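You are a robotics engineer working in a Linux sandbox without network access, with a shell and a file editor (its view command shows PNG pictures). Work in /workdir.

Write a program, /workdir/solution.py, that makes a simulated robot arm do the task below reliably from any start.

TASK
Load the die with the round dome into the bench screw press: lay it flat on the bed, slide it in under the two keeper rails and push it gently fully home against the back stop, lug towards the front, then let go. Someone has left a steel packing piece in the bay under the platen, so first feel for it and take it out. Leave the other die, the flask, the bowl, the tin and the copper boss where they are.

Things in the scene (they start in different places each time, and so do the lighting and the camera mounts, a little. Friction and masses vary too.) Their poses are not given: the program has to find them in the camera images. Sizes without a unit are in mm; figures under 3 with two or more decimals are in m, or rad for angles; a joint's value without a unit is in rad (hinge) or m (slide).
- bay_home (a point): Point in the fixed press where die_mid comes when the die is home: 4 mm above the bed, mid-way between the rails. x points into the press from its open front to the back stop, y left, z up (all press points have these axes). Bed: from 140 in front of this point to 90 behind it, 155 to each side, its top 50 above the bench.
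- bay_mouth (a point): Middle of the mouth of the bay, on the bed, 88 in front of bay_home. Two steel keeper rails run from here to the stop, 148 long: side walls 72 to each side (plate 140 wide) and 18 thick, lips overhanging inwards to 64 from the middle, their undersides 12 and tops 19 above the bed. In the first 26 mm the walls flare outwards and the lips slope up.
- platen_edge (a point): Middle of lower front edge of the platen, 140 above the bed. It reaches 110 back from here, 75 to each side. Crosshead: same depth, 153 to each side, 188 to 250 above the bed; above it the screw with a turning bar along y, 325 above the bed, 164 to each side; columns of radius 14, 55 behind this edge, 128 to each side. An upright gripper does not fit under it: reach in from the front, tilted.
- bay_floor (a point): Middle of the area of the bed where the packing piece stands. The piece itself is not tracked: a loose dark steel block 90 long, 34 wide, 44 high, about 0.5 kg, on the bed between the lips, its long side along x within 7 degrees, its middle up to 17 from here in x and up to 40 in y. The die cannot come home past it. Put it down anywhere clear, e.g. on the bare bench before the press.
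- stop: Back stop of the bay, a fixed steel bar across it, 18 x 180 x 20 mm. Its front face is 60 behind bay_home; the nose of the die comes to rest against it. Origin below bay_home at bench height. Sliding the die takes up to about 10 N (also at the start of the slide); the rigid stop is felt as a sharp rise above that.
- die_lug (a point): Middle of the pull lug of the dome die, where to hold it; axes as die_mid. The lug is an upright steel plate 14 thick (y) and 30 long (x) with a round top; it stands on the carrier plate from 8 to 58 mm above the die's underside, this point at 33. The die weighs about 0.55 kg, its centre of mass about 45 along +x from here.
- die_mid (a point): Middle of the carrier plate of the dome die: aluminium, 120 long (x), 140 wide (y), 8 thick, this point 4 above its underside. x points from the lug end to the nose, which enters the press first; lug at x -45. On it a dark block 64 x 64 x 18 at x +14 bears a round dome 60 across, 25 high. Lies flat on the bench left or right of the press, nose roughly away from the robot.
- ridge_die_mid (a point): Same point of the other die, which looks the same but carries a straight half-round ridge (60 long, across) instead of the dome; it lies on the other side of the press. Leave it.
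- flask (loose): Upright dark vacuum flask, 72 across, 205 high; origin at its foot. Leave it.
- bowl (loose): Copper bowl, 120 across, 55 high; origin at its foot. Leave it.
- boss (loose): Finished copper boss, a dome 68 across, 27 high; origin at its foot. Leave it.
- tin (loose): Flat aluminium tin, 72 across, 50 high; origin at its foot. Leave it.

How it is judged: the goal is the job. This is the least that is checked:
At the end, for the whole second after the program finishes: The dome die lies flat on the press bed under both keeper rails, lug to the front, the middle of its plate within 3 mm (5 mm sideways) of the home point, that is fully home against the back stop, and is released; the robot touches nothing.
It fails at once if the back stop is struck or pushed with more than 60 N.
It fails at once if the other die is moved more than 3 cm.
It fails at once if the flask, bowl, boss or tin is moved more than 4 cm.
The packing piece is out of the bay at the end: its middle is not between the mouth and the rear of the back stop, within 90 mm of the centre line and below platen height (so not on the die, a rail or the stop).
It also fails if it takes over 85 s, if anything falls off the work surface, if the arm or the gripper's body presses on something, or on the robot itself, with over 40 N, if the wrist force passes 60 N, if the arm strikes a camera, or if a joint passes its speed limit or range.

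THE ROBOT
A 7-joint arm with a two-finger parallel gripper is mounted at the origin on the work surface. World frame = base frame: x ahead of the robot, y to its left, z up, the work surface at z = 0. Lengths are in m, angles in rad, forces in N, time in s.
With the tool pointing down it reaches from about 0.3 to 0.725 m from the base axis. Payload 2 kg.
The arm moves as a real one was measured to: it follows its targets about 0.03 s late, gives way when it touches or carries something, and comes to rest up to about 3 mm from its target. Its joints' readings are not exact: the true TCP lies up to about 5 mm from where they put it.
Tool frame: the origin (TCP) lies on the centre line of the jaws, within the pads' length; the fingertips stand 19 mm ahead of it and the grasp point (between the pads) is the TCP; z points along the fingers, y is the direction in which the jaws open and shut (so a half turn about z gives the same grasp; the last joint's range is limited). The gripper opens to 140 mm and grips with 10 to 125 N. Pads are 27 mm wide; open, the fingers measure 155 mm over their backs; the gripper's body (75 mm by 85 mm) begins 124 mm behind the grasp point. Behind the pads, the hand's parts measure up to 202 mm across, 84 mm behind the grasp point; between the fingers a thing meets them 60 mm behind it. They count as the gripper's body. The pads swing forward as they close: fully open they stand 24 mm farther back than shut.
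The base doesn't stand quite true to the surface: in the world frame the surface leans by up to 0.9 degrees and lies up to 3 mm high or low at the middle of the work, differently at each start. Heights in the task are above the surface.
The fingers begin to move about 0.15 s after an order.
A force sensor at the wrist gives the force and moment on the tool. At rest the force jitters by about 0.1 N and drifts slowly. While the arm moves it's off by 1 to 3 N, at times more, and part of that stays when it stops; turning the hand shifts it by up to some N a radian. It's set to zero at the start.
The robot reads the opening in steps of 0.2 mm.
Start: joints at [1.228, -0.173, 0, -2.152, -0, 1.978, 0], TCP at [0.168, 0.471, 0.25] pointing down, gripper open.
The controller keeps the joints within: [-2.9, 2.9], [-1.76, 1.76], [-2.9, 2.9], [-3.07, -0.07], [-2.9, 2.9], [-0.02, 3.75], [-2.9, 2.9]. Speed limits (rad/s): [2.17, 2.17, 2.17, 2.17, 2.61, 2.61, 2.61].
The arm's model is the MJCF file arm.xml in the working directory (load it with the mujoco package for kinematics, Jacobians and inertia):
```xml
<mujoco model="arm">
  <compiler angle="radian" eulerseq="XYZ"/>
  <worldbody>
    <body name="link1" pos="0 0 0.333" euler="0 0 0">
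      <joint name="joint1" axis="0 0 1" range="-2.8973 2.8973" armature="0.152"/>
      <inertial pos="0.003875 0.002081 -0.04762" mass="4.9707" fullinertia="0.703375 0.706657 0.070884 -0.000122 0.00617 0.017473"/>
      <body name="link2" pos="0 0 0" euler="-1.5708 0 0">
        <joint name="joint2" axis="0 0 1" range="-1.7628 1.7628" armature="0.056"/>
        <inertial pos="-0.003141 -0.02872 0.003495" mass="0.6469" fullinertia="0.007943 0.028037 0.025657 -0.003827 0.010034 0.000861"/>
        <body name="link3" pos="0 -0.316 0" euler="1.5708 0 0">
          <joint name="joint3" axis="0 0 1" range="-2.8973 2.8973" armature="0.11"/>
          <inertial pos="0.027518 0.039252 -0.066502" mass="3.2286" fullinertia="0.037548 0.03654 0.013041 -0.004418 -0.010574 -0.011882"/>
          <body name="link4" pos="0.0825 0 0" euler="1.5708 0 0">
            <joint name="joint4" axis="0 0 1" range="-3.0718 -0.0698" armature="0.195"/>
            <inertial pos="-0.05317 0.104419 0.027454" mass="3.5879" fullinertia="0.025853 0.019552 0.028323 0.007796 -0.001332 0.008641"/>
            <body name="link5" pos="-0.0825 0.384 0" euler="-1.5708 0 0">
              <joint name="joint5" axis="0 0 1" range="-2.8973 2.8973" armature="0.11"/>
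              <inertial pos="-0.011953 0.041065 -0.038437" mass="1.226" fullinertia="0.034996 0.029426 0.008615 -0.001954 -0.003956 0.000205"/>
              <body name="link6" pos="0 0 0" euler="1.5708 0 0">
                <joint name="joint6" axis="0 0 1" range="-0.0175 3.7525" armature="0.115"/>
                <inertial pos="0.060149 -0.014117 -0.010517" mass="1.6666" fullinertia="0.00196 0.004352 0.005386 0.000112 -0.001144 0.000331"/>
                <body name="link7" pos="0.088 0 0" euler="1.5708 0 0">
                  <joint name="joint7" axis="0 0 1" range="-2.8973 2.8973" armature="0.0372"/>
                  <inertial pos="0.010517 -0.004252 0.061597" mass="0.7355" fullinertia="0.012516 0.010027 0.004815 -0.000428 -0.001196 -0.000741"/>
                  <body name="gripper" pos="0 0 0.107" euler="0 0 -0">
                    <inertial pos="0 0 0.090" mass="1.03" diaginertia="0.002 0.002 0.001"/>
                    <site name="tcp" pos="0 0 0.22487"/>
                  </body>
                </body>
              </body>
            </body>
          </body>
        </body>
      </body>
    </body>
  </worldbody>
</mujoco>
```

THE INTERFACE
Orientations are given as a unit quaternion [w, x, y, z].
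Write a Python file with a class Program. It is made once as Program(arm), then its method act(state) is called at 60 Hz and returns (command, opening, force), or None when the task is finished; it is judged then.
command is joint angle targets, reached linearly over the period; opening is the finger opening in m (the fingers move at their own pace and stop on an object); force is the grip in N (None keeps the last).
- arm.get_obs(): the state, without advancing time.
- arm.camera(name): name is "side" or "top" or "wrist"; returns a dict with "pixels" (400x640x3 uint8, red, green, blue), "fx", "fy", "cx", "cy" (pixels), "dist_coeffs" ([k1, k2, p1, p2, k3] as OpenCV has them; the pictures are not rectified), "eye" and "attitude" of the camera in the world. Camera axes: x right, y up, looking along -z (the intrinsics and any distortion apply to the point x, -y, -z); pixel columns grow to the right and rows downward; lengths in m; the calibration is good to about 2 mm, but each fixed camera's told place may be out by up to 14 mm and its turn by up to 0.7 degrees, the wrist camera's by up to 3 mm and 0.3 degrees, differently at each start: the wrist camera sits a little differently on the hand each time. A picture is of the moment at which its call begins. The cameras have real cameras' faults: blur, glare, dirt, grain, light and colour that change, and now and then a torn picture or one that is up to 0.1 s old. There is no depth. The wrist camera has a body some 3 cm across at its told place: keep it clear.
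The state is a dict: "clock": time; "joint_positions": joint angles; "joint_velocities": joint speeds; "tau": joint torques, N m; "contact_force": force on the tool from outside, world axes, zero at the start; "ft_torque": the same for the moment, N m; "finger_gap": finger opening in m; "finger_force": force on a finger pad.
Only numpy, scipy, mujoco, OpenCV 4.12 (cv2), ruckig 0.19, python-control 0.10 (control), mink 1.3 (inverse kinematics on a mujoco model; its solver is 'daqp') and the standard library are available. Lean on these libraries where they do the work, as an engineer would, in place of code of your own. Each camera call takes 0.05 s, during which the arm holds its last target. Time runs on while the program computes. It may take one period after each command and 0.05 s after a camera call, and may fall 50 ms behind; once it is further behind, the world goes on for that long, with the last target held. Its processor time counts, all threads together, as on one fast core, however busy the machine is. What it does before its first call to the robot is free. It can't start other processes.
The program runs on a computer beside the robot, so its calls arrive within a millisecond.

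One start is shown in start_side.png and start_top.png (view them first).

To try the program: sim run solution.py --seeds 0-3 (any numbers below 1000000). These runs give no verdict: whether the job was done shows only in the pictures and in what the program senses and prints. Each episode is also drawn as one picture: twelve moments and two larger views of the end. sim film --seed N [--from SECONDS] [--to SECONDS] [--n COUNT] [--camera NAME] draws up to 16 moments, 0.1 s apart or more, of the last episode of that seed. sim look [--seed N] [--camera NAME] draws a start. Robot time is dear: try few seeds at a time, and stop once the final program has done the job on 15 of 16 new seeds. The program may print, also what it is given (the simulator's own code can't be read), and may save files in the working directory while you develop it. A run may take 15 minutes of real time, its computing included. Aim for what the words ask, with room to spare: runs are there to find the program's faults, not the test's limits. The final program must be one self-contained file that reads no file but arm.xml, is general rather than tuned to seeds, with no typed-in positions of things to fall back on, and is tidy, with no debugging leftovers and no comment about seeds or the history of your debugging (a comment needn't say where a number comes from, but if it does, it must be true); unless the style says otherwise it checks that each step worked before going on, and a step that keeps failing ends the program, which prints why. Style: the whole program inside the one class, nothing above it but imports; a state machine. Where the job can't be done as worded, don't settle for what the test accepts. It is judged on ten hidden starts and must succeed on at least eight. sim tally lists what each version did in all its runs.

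View /workdir/start_side.png

View /workdir/start_top.png

```bash
cd /workdir; ls -la; sim --help; sim run --help; sim look --help; sim film --help; nproc; python -V
```

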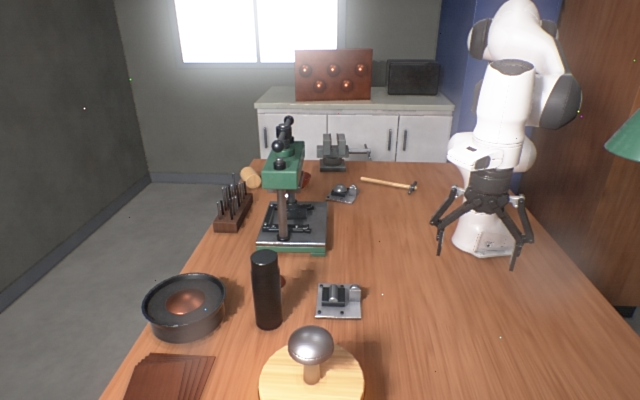

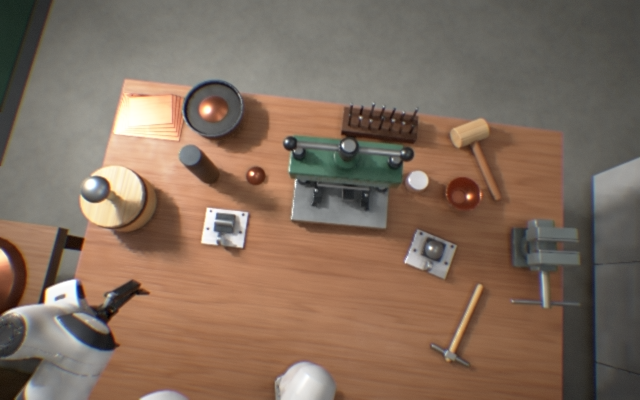

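```text
total 584
drwxr-xr-x  3 agent agent   4096 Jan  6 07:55 .
drwxr-xr-x 23 root  root    4096 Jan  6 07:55 ..
-rw-r--r--  1 agent agent   2531 Jan  1  1970 arm.xml
drwxr-xr-x  2 agent agent   4096 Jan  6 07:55 pics
-rw-r--r--  1 agent agent 273512 Jan  1  1970 start_side.png
-rw-r--r--  1 agent agent 304815 Jan  1  1970 start_top.png
usage: sim [-h] {run,look,film,tally} ...

positional arguments:
  {run,look,film,tally}

options:
  -h, --help            show this help message and exit
usage: sim run [-h] [--seeds SEEDS] [--film] program

positional arguments:
  program

options:
  -h, --help     show this help message and exit
  --seeds SEEDS
  --film
usage: sim look [-h] [--seed SEED] [--camera CAMERA]

options:
  -h, --help       show this help message and exit
  --seed SEED
  --camera CAMERA
usage: sim film [-h] [--seed SEED] [--from START] [--to STOP] [--n N]
                [--camera CAMERA]

options:
  -h, --help       show this help message and exit
  --seed SEED
  --from START
  --to STOP
  --n N
  --camera CAMERA
4
Python 3.13.15
```

```bash
cd /workdir; for s in 1 2 3; do sim look --seed $s; done; sim look --seed 1 --camera wrist; ls pics; sim tally
```

```text
picture: /workdir/pics/look_1.png
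picture: /workdir/pics/look_2.png
picture: /workdir/pics/look_3.png
picture: /workdir/pics/look_4.png
look_1.png
look_2.png
look_3.png
look_4.png
no runs yet
```

View /workdir/pics/look_1.png

View /workdir/pics/look_2.png

View /workdir/pics/look_3.png

View /workdir/pics/look_4.png

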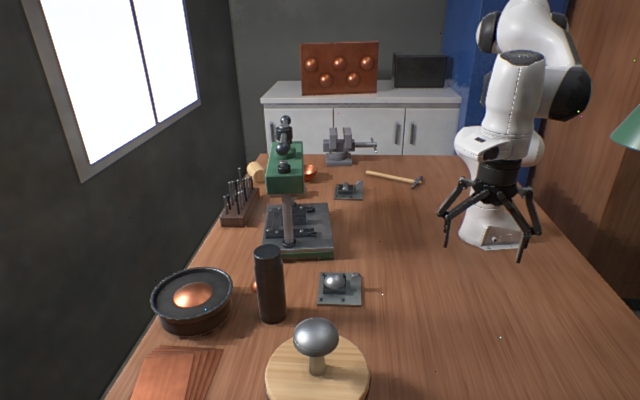

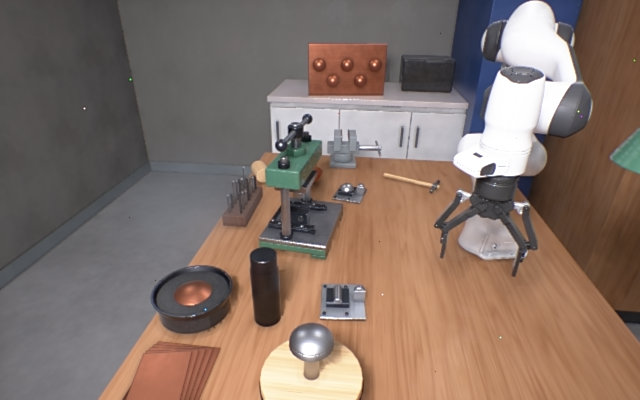

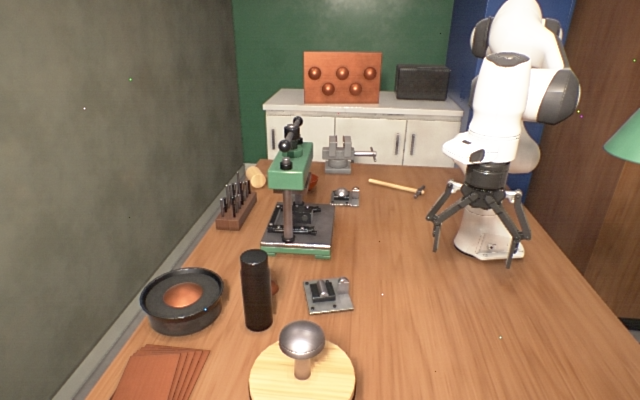

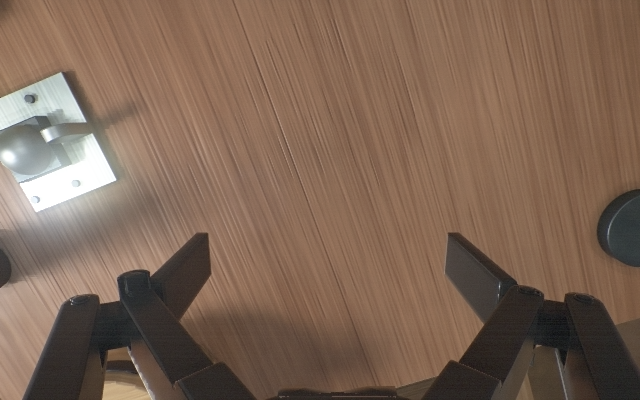

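```bash
cd /workdir; mkdir -p data dev; cat > dev/snap.py <<'E'
import numpy as np, pickle, os, time
class Program:
    def __init__(s, arm): s.arm=arm
    def act(s, st):
        d={n:s.arm.camera(n) for n in ('top','side','wrist')}
        d['state']=st
        n=len([f for f in os.listdir('data') if f.startswith('snap')])
        tag='%d'%(abs(d['top']['eye'][0])*1e7)
        pickle.dump(d,open('data/snap_%s.pkl'%tag,'wb'))
        print(tag, os.getcwd())
        for k in ('top','side','wrist'): print(k,{a:np.round(b,4).tolist() for a,b in d[k].items() if a!='pixels'})
        print(st)
        return None
E
sim run dev/snap.py --seeds 0-7; ls data pics
```

```text
seed 0: ran (1.45 s)
  peaks (forces smoothed over 0.04 s; joint_speed as a share of its limit): {'wrist_N': 0.02, 'joint_speed': 0.0}
  printed:
    3169992 /workdir
    top {'fx': 391.97, 'fy': 391.51, 'cx': 324.31, 'cy': 203.04, 'dist_coeffs': [-0.0529, 0.0582, 0.0001, 0.0002, -0.0191], 'eye': [0.317, -0.021, 1.2737], 'attitude': [-0.692, -0.0763, 0.0707, 0.7144]}
    side {'fx': 391.58, 'fy': 391.13, 'cx': 319.92, 'cy': 198.51, 'dist_coeffs': [-0.0539, 0.0591, -0.0008, 0.0007, -0.0192], 'eye': [0.4404, 1.1687, 0.7254], 'attitude': [-0.0523, -0.0187, 0.5222, 0.851]}
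    wrist {'fx': 359.0667, 'fy': 358.7333, 'cx': 320.3333, 'cy': 201.2833, 'dist_coeffs': [-0.0533, 0.0614, -0.0001, 0.0003, -0.0201], 'eye': [0.1471, 0.3949, 0.455], 'attitude': [0.1694, -0.0203, -0.1161, 0.9785]}
    {'clock': 0.0, 'joint_positions': array([ 1.22782230e+00, -1.74289821e-01,  9.57721397e-07, -2.15436982e+00,
           -1.04811613e-04,  1.97886980e+00,  1.78201929e-05]), 'joint_velocities': array([-0.00062475, -0.00046571, -0.00050169, -0.00028705,  0.00024896,
            0.00084717,  0.00022902]), 'tau': array([-1.60812558e-02, -2.60789925e+01, -1.75370064e-01,  2.47281179e+01,
            6.46371683e-01,  2.76681013e+00,  1.10063266e-01]), 'contact_force': array([0., 0., 0.]), 'ft_torque': array([-0.00183341, -0.00118592, -0.00275774]), 'finger_force': 0.0, 'finger_gap': 0.139992}
seed 1: ran (1.45 s)
  peaks (forces smoothed over 0.04 s; joint_speed as a share of its limit): {'wrist_N': 0.03, 'joint_speed': 0.0}
  printed:
    3052623 /workdir
    top {'fx': 391.97, 'fy': 391.51, 'cx': 324.31, 'cy': 203.04, 'dist_coeffs': [-0.0529, 0.0582, 0.0001, 0.0002, -0.0191], 'eye': [0.3053, 0.0042, 1.2888], 'attitude': [-0.6889, -0.0755, 0.0689, 0.7176]}
    side {'fx': 391.58, 'fy': 391.13, 'cx': 319.92, 'cy': 198.51, 'dist_coeffs': [-0.0539, 0.0591, -0.0008, 0.0007, -0.0192], 'eye': [0.449, 1.1888, 0.7284], 'attitude': [-0.0342, -0.0236, 0.5243, 0.8505]}
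    wrist {'fx': 359.0667, 'fy': 358.7333, 'cx': 320.3333, 'cy': 201.2833, 'dist_coeffs': [-0.0533, 0.0614, -0.0001, 0.0003, -0.0201], 'eye': [0.1471, 0.3949, 0.455], 'attitude': [0.1694, -0.0203, -0.1161, 0.9785]}
    {'clock': 0.0, 'joint_positions': array([ 1.22786795e+00, -1.74273114e-01, -1.20385462e-05, -2.15437272e+00,
           -1.04880476e-04,  1.97889336e+00, -2.49146674e-06]), 'joint_velocities': array([-0.00055969, -0.00031664,  0.00100168,  0.0006843 ,  0.00050254,
            0.00054545,  0.0004148 ]), 'tau': array([ -0.25990117, -25.68157841,  -0.44187928,  24.83088073,
             0.66783504,   2.80870205,   0.11320953]), 'contact_force': array([0., 0., 0.]), 'ft_torque': array([ 0.00272136, -0.00622635,  0.00184213]), 'finger_force': 0.0, 'finger_gap': 0.139992}
seed 2: ran (1.45 s)
  peaks (forces smoothed over 0.04 s; joint_speed as a share of its limit): {'wrist_N': 0.03, 'joint_speed': 0.0}
  printed:
    3042830 /workdir
    top {'fx': 391.97, 'fy': 391.51, 'cx': 324.31, 'cy': 203.04, 'dist_coeffs': [-0.0529, 0.0582, 0.0001, 0.0002, -0.0191], 'eye': [0.3043, 0.0028, 1.2989], 'attitude': [-0.6653, -0.077, 0.0776, 0.7385]}
    side {'fx': 391.58, 'fy': 391.13, 'cx': 319.92, 'cy': 198.51, 'dist_coeffs': [-0.0539, 0.0591, -0.0008, 0.0007, -0.0192], 'eye': [0.4365, 1.1892, 0.763], 'attitude': [-0.0479, -0.0316, 0.5144, 0.8557]}
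    wrist {'fx': 359.0667, 'fy': 358.7333, 'cx': 320.3333, 'cy': 201.2833, 'dist_coeffs': [-0.0533, 0.0614, -0.0001, 0.0003, -0.0201], 'eye': [0.1471, 0.3949, 0.455], 'attitude': [0.1694, -0.0203, -0.1161, 0.9785]}
    {'clock': 0.0, 'joint_positions': array([ 1.22783243e+00, -1.74282192e-01, -9.32996538e-06, -2.15437319e+00,
           -1.11802576e-04,  1.97890619e+00,  4.54898300e-06]), 'joint_velocities': array([ 0.000412  ,  0.00015093,  0.0005339 , -0.00050022,  0.00027354,
            0.00017683,  0.00032603]), 'tau': array([  0.04700506, -26.1598387 ,  -0.13406717,  24.71167379,
             0.6558065 ,   2.76175303,   0.07634305]), 'contact_force': array([0., 0., 0.]), 'ft_torque': array([ 0.00068537,  0.0035756 , -0.00194741]), 'finger_force': 0.0, 'finger_gap': 0.139992}
seed 3: ran (1.45 s)
  peaks (forces smoothed over 0.04 s; joint_speed as a share of its limit): {'wrist_N': 0.04, 'joint_speed': 0.0}
  printed:
    3005105 /workdir
    top {'fx': 391.97, 'fy': 391.51, 'cx': 324.31, 'cy': 203.04, 'dist_coeffs': [-0.0529, 0.0582, 0.0001, 0.0002, -0.0191], 'eye': [0.3005, -0.0056, 1.2934], 'attitude': [0.7117, 0.0725, -0.0671, -0.6956]}
    side {'fx': 391.58, 'fy': 391.13, 'cx': 319.92, 'cy': 198.51, 'dist_coeffs': [-0.0539, 0.0591, -0.0008, 0.0007, -0.0192], 'eye': [0.4089, 1.2032, 0.7183], 'attitude': [-0.0405, -0.0305, 0.5383, 0.8412]}
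    wrist {'fx': 359.0667, 'fy': 358.7333, 'cx': 320.3333, 'cy': 201.2833, 'dist_coeffs': [-0.0533, 0.0614, -0.0001, 0.0003, -0.0201], 'eye': [0.1472, 0.3948, 0.455], 'attitude': [0.1695, -0.0203, -0.1161, 0.9785]}
    {'clock': 0.0, 'joint_positions': array([ 1.22773792e+00, -1.74284543e-01, -4.43733125e-05, -2.15437433e+00,
           -7.95241338e-05,  1.97889169e+00,  7.78703189e-06]), 'joint_velocities': array([ 5.22182100e-05,  3.55608078e-04,  6.76256585e-05, -3.27867180e-04,
            1.46120369e-05, -5.34912587e-04, -1.23088667e-04]), 'tau': array([  0.47519805, -26.09734538,   0.33649066,  24.69210414,
             0.66953371,   2.78303349,   0.10573468]), 'contact_force': array([0., 0., 0.]), 'ft_torque': array([-0.00181119, -0.00251788, -0.00385027]), 'finger_force': 0.0, 'finger_gap': 0.139992}
seed 4: ran (1.45 s)
  peaks (forces smoothed over 0.04 s; joint_speed as a share of its limit): {'wrist_N': 0.03, 'joint_speed': 0.0}
  printed:
    3033211 /workdir
    top {'fx': 391.97, 'fy': 391.51, 'cx': 324.31, 'cy': 203.04, 'dist_coeffs': [-0.0529, 0.0582, 0.0001, 0.0002, -0.0191], 'eye': [0.3033, -0.0077, 1.2909], 'attitude': [0.7311, 0.0752, -0.0723, -0.6743]}
    side {'fx': 391.58, 'fy': 391.13, 'cx': 319.92, 'cy': 198.51, 'dist_coeffs': [-0.0539, 0.0591, -0.0008, 0.0007, -0.0192], 'eye': [0.4618, 1.1603, 0.7437], 'attitude': [-0.0358, -0.0108, 0.52, 0.8533]}
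    wrist {'fx': 359.0667, 'fy': 358.7333, 'cx': 320.3333, 'cy': 201.2833, 'dist_coeffs': [-0.0533, 0.0614, -0.0001, 0.0003, -0.0201], 'eye': [0.1471, 0.3949, 0.455], 'attitude': [0.1694, -0.0203, -0.1161, 0.9785]}
    {'clock': 0.0, 'joint_positions': array([ 1.22785830e+00, -1.74272626e-01, -6.11193567e-06, -2.15435619e+00,
           -1.02396623e-04,  1.97888694e+00, -1.44585646e-05]), 'joint_velocities': array([-2.23904488e-04, -1.97292493e-04, -1.13430039e-04,  8.42757112e-04,
            6.72433229e-04, -2.87501694e-04,  1.65739099e-05]), 'tau': array([ -0.14618255, -25.71919805,  -0.35760464,  24.80411371,
             0.63937992,   2.83992785,   0.07315131]), 'contact_force': array([0., 0., 0.]), 'ft_torque': array([ 0.00715156, -0.00513655,  0.00767995]), 'finger_force': 0.0, 'finger_gap': 0.139992}
seed 5: ran (1.45 s)
  peaks (forces smoothed over 0.04 s; joint_speed as a share of its limit): {'wrist_N': 0.03, 'joint_speed': 0.0}
  printed:
    3037275 /workdir
    top {'fx': 391.97, 'fy': 391.51, 'cx': 324.31, 'cy': 203.04, 'dist_coeffs': [-0.0529, 0.0582, 0.0001, 0.0002, -0.0191], 'eye': [0.3037, -0.004, 1.275], 'attitude': [-0.6628, -0.0743, 0.0714, 0.7417]}
    side {'fx': 391.58, 'fy': 391.13, 'cx': 319.92, 'cy': 198.51, 'dist_coeffs': [-0.0539, 0.0591, -0.0008, 0.0007, -0.0192], 'eye': [0.4188, 1.1745, 0.7526], 'attitude': [-0.0334, -0.0363, 0.5219, 0.8516]}
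    wrist {'fx': 359.0667, 'fy': 358.7333, 'cx': 320.3333, 'cy': 201.2833, 'dist_coeffs': [-0.0533, 0.0614, -0.0001, 0.0003, -0.0201], 'eye': [0.1471, 0.3949, 0.455], 'attitude': [0.1694, -0.0203, -0.1161, 0.9785]}
    {'clock': 0.0, 'joint_positions': array([ 1.22784525e+00, -1.74293279e-01, -1.06867310e-05, -2.15439051e+00,
           -9.84026401e-05,  1.97888006e+00, -1.75997737e-05]), 'joint_velocities': array([-0.00025878, -0.00072777,  0.0003238 ,  0.00035362,  0.0005636 ,
           -0.00118767, -0.00053358]), 'tau': array([ -0.03242916, -26.23028206,  -0.2194907 ,  24.66264932,
             0.63196319,   2.75093334,   0.12290552]), 'contact_force': array([0., 0., 0.]), 'ft_torque': array([-0.00060439,  0.00161776,  0.00259328]), 'finger_force': 0.0, 'finger_gap': 0.139992}
seed 6: ran (1.45 s)
  peaks (forces smoothed over 0.04 s; joint_speed as a share of its limit): {'wrist_N': 0.03, 'joint_speed': 0.0}
  printed:
    3407559 /workdir
    top {'fx': 391.97, 'fy': 391.51, 'cx': 324.31, 'cy': 203.04, 'dist_coeffs': [-0.0529, 0.0582, 0.0001, 0.0002, -0.0191], 'eye': [0.3408, -0.0149, 1.2885], 'attitude': [0.7098, 0.0642, -0.0669, -0.6983]}
    side {'fx': 391.58, 'fy': 391.13, 'cx': 319.92, 'cy': 198.51, 'dist_coeffs': [-0.0539, 0.0591, -0.0008, 0.0007, -0.0192], 'eye': [0.4449, 1.1809, 0.7391], 'attitude': [-0.0453, -0.0124, 0.5313, 0.8459]}
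    wrist {'fx': 359.0667, 'fy': 358.7333, 'cx': 320.3333, 'cy': 201.2833, 'dist_coeffs': [-0.0533, 0.0614, -0.0001, 0.0003, -0.0201], 'eye': [0.1471, 0.3949, 0.455], 'attitude': [0.1694, -0.0203, -0.1161, 0.9785]}
    {'clock': 0.0, 'joint_positions': array([ 1.22785502e+00, -1.74287164e-01, -1.03730177e-05, -2.15437103e+00,
           -1.19447203e-04,  1.97890078e+00,  8.12858323e-08]), 'joint_velocities': array([ 5.57517188e-05, -3.97414771e-04, -1.92672261e-05,  6.56739199e-04,
            4.51486121e-04, -1.07131141e-05,  4.60409465e-05]), 'tau': array([ -0.21080761, -25.79381195,  -0.43589854,  24.78065765,
             0.61591953,   2.80547377,   0.09214687]), 'contact_force': array([0., 0., 0.]), 'ft_torque': array([0.00314628, 0.00114497, 0.00145927]), 'finger_force': 0.0, 'finger_gap': 0.139992}
seed 7: ran (1.45 s)
  peaks (forces smoothed over 0.04 s; joint_speed as a share of its limit): {'wrist_N': 0.03, 'joint_speed': 0.0}
  printed:
    2751170 /workdir
    top {'fx': 391.97, 'fy': 391.51, 'cx': 324.31, 'cy': 203.04, 'dist_coeffs': [-0.0529, 0.0582, 0.0001, 0.0002, -0.0191], 'eye': [0.2751, -0.026, 1.2712], 'attitude': [0.7395, 0.0895, -0.0777, -0.6626]}
    side {'fx': 391.58, 'fy': 391.13, 'cx': 319.92, 'cy': 198.51, 'dist_coeffs': [-0.0539, 0.0591, -0.0008, 0.0007, -0.0192], 'eye': [0.4146, 1.1659, 0.753], 'attitude': [-0.0313, -0.038, 0.51, 0.8587]}
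    wrist {'fx': 359.0667, 'fy': 358.7333, 'cx': 320.3333, 'cy': 201.2833, 'dist_coeffs': [-0.0533, 0.0614, -0.0001, 0.0003, -0.0201], 'eye': [0.1471, 0.3948, 0.455], 'attitude': [0.1694, -0.0203, -0.1161, 0.9785]}
    {'clock': 0.0, 'joint_positions': array([ 1.22778783e+00, -1.74283912e-01, -2.27499082e-05, -2.15439620e+00,
           -9.63949694e-05,  1.97888348e+00, -3.43510622e-07]), 'joint_velocities': array([ 1.19375888e-04,  3.65208917e-04,  1.60179536e-04, -1.59019911e-05,
            8.28666034e-05,  2.34180979e-04, -2.61575789e-04]), 'tau': array([  0.21671975, -26.26957327,  -0.03015167,  24.72737279,
             0.64204048,   2.72001963,   0.10846272]), 'contact_force': array([0., 0., 0.]), 'ft_torque': array([-0.00384058,  0.00257198,  0.00696766]), 'finger_force': 0.0, 'finger_gap': 0.139992}
8 run
data:
snap_2751170.pkl
snap_3005105.pkl
snap_3033211.pkl
snap_3037275.pkl
snap_3042830.pkl
snap_3052623.pkl
snap_3169992.pkl
snap_3407559.pkl

pics:
look_1.png
look_2.png
look_3.png
look_4.png
```

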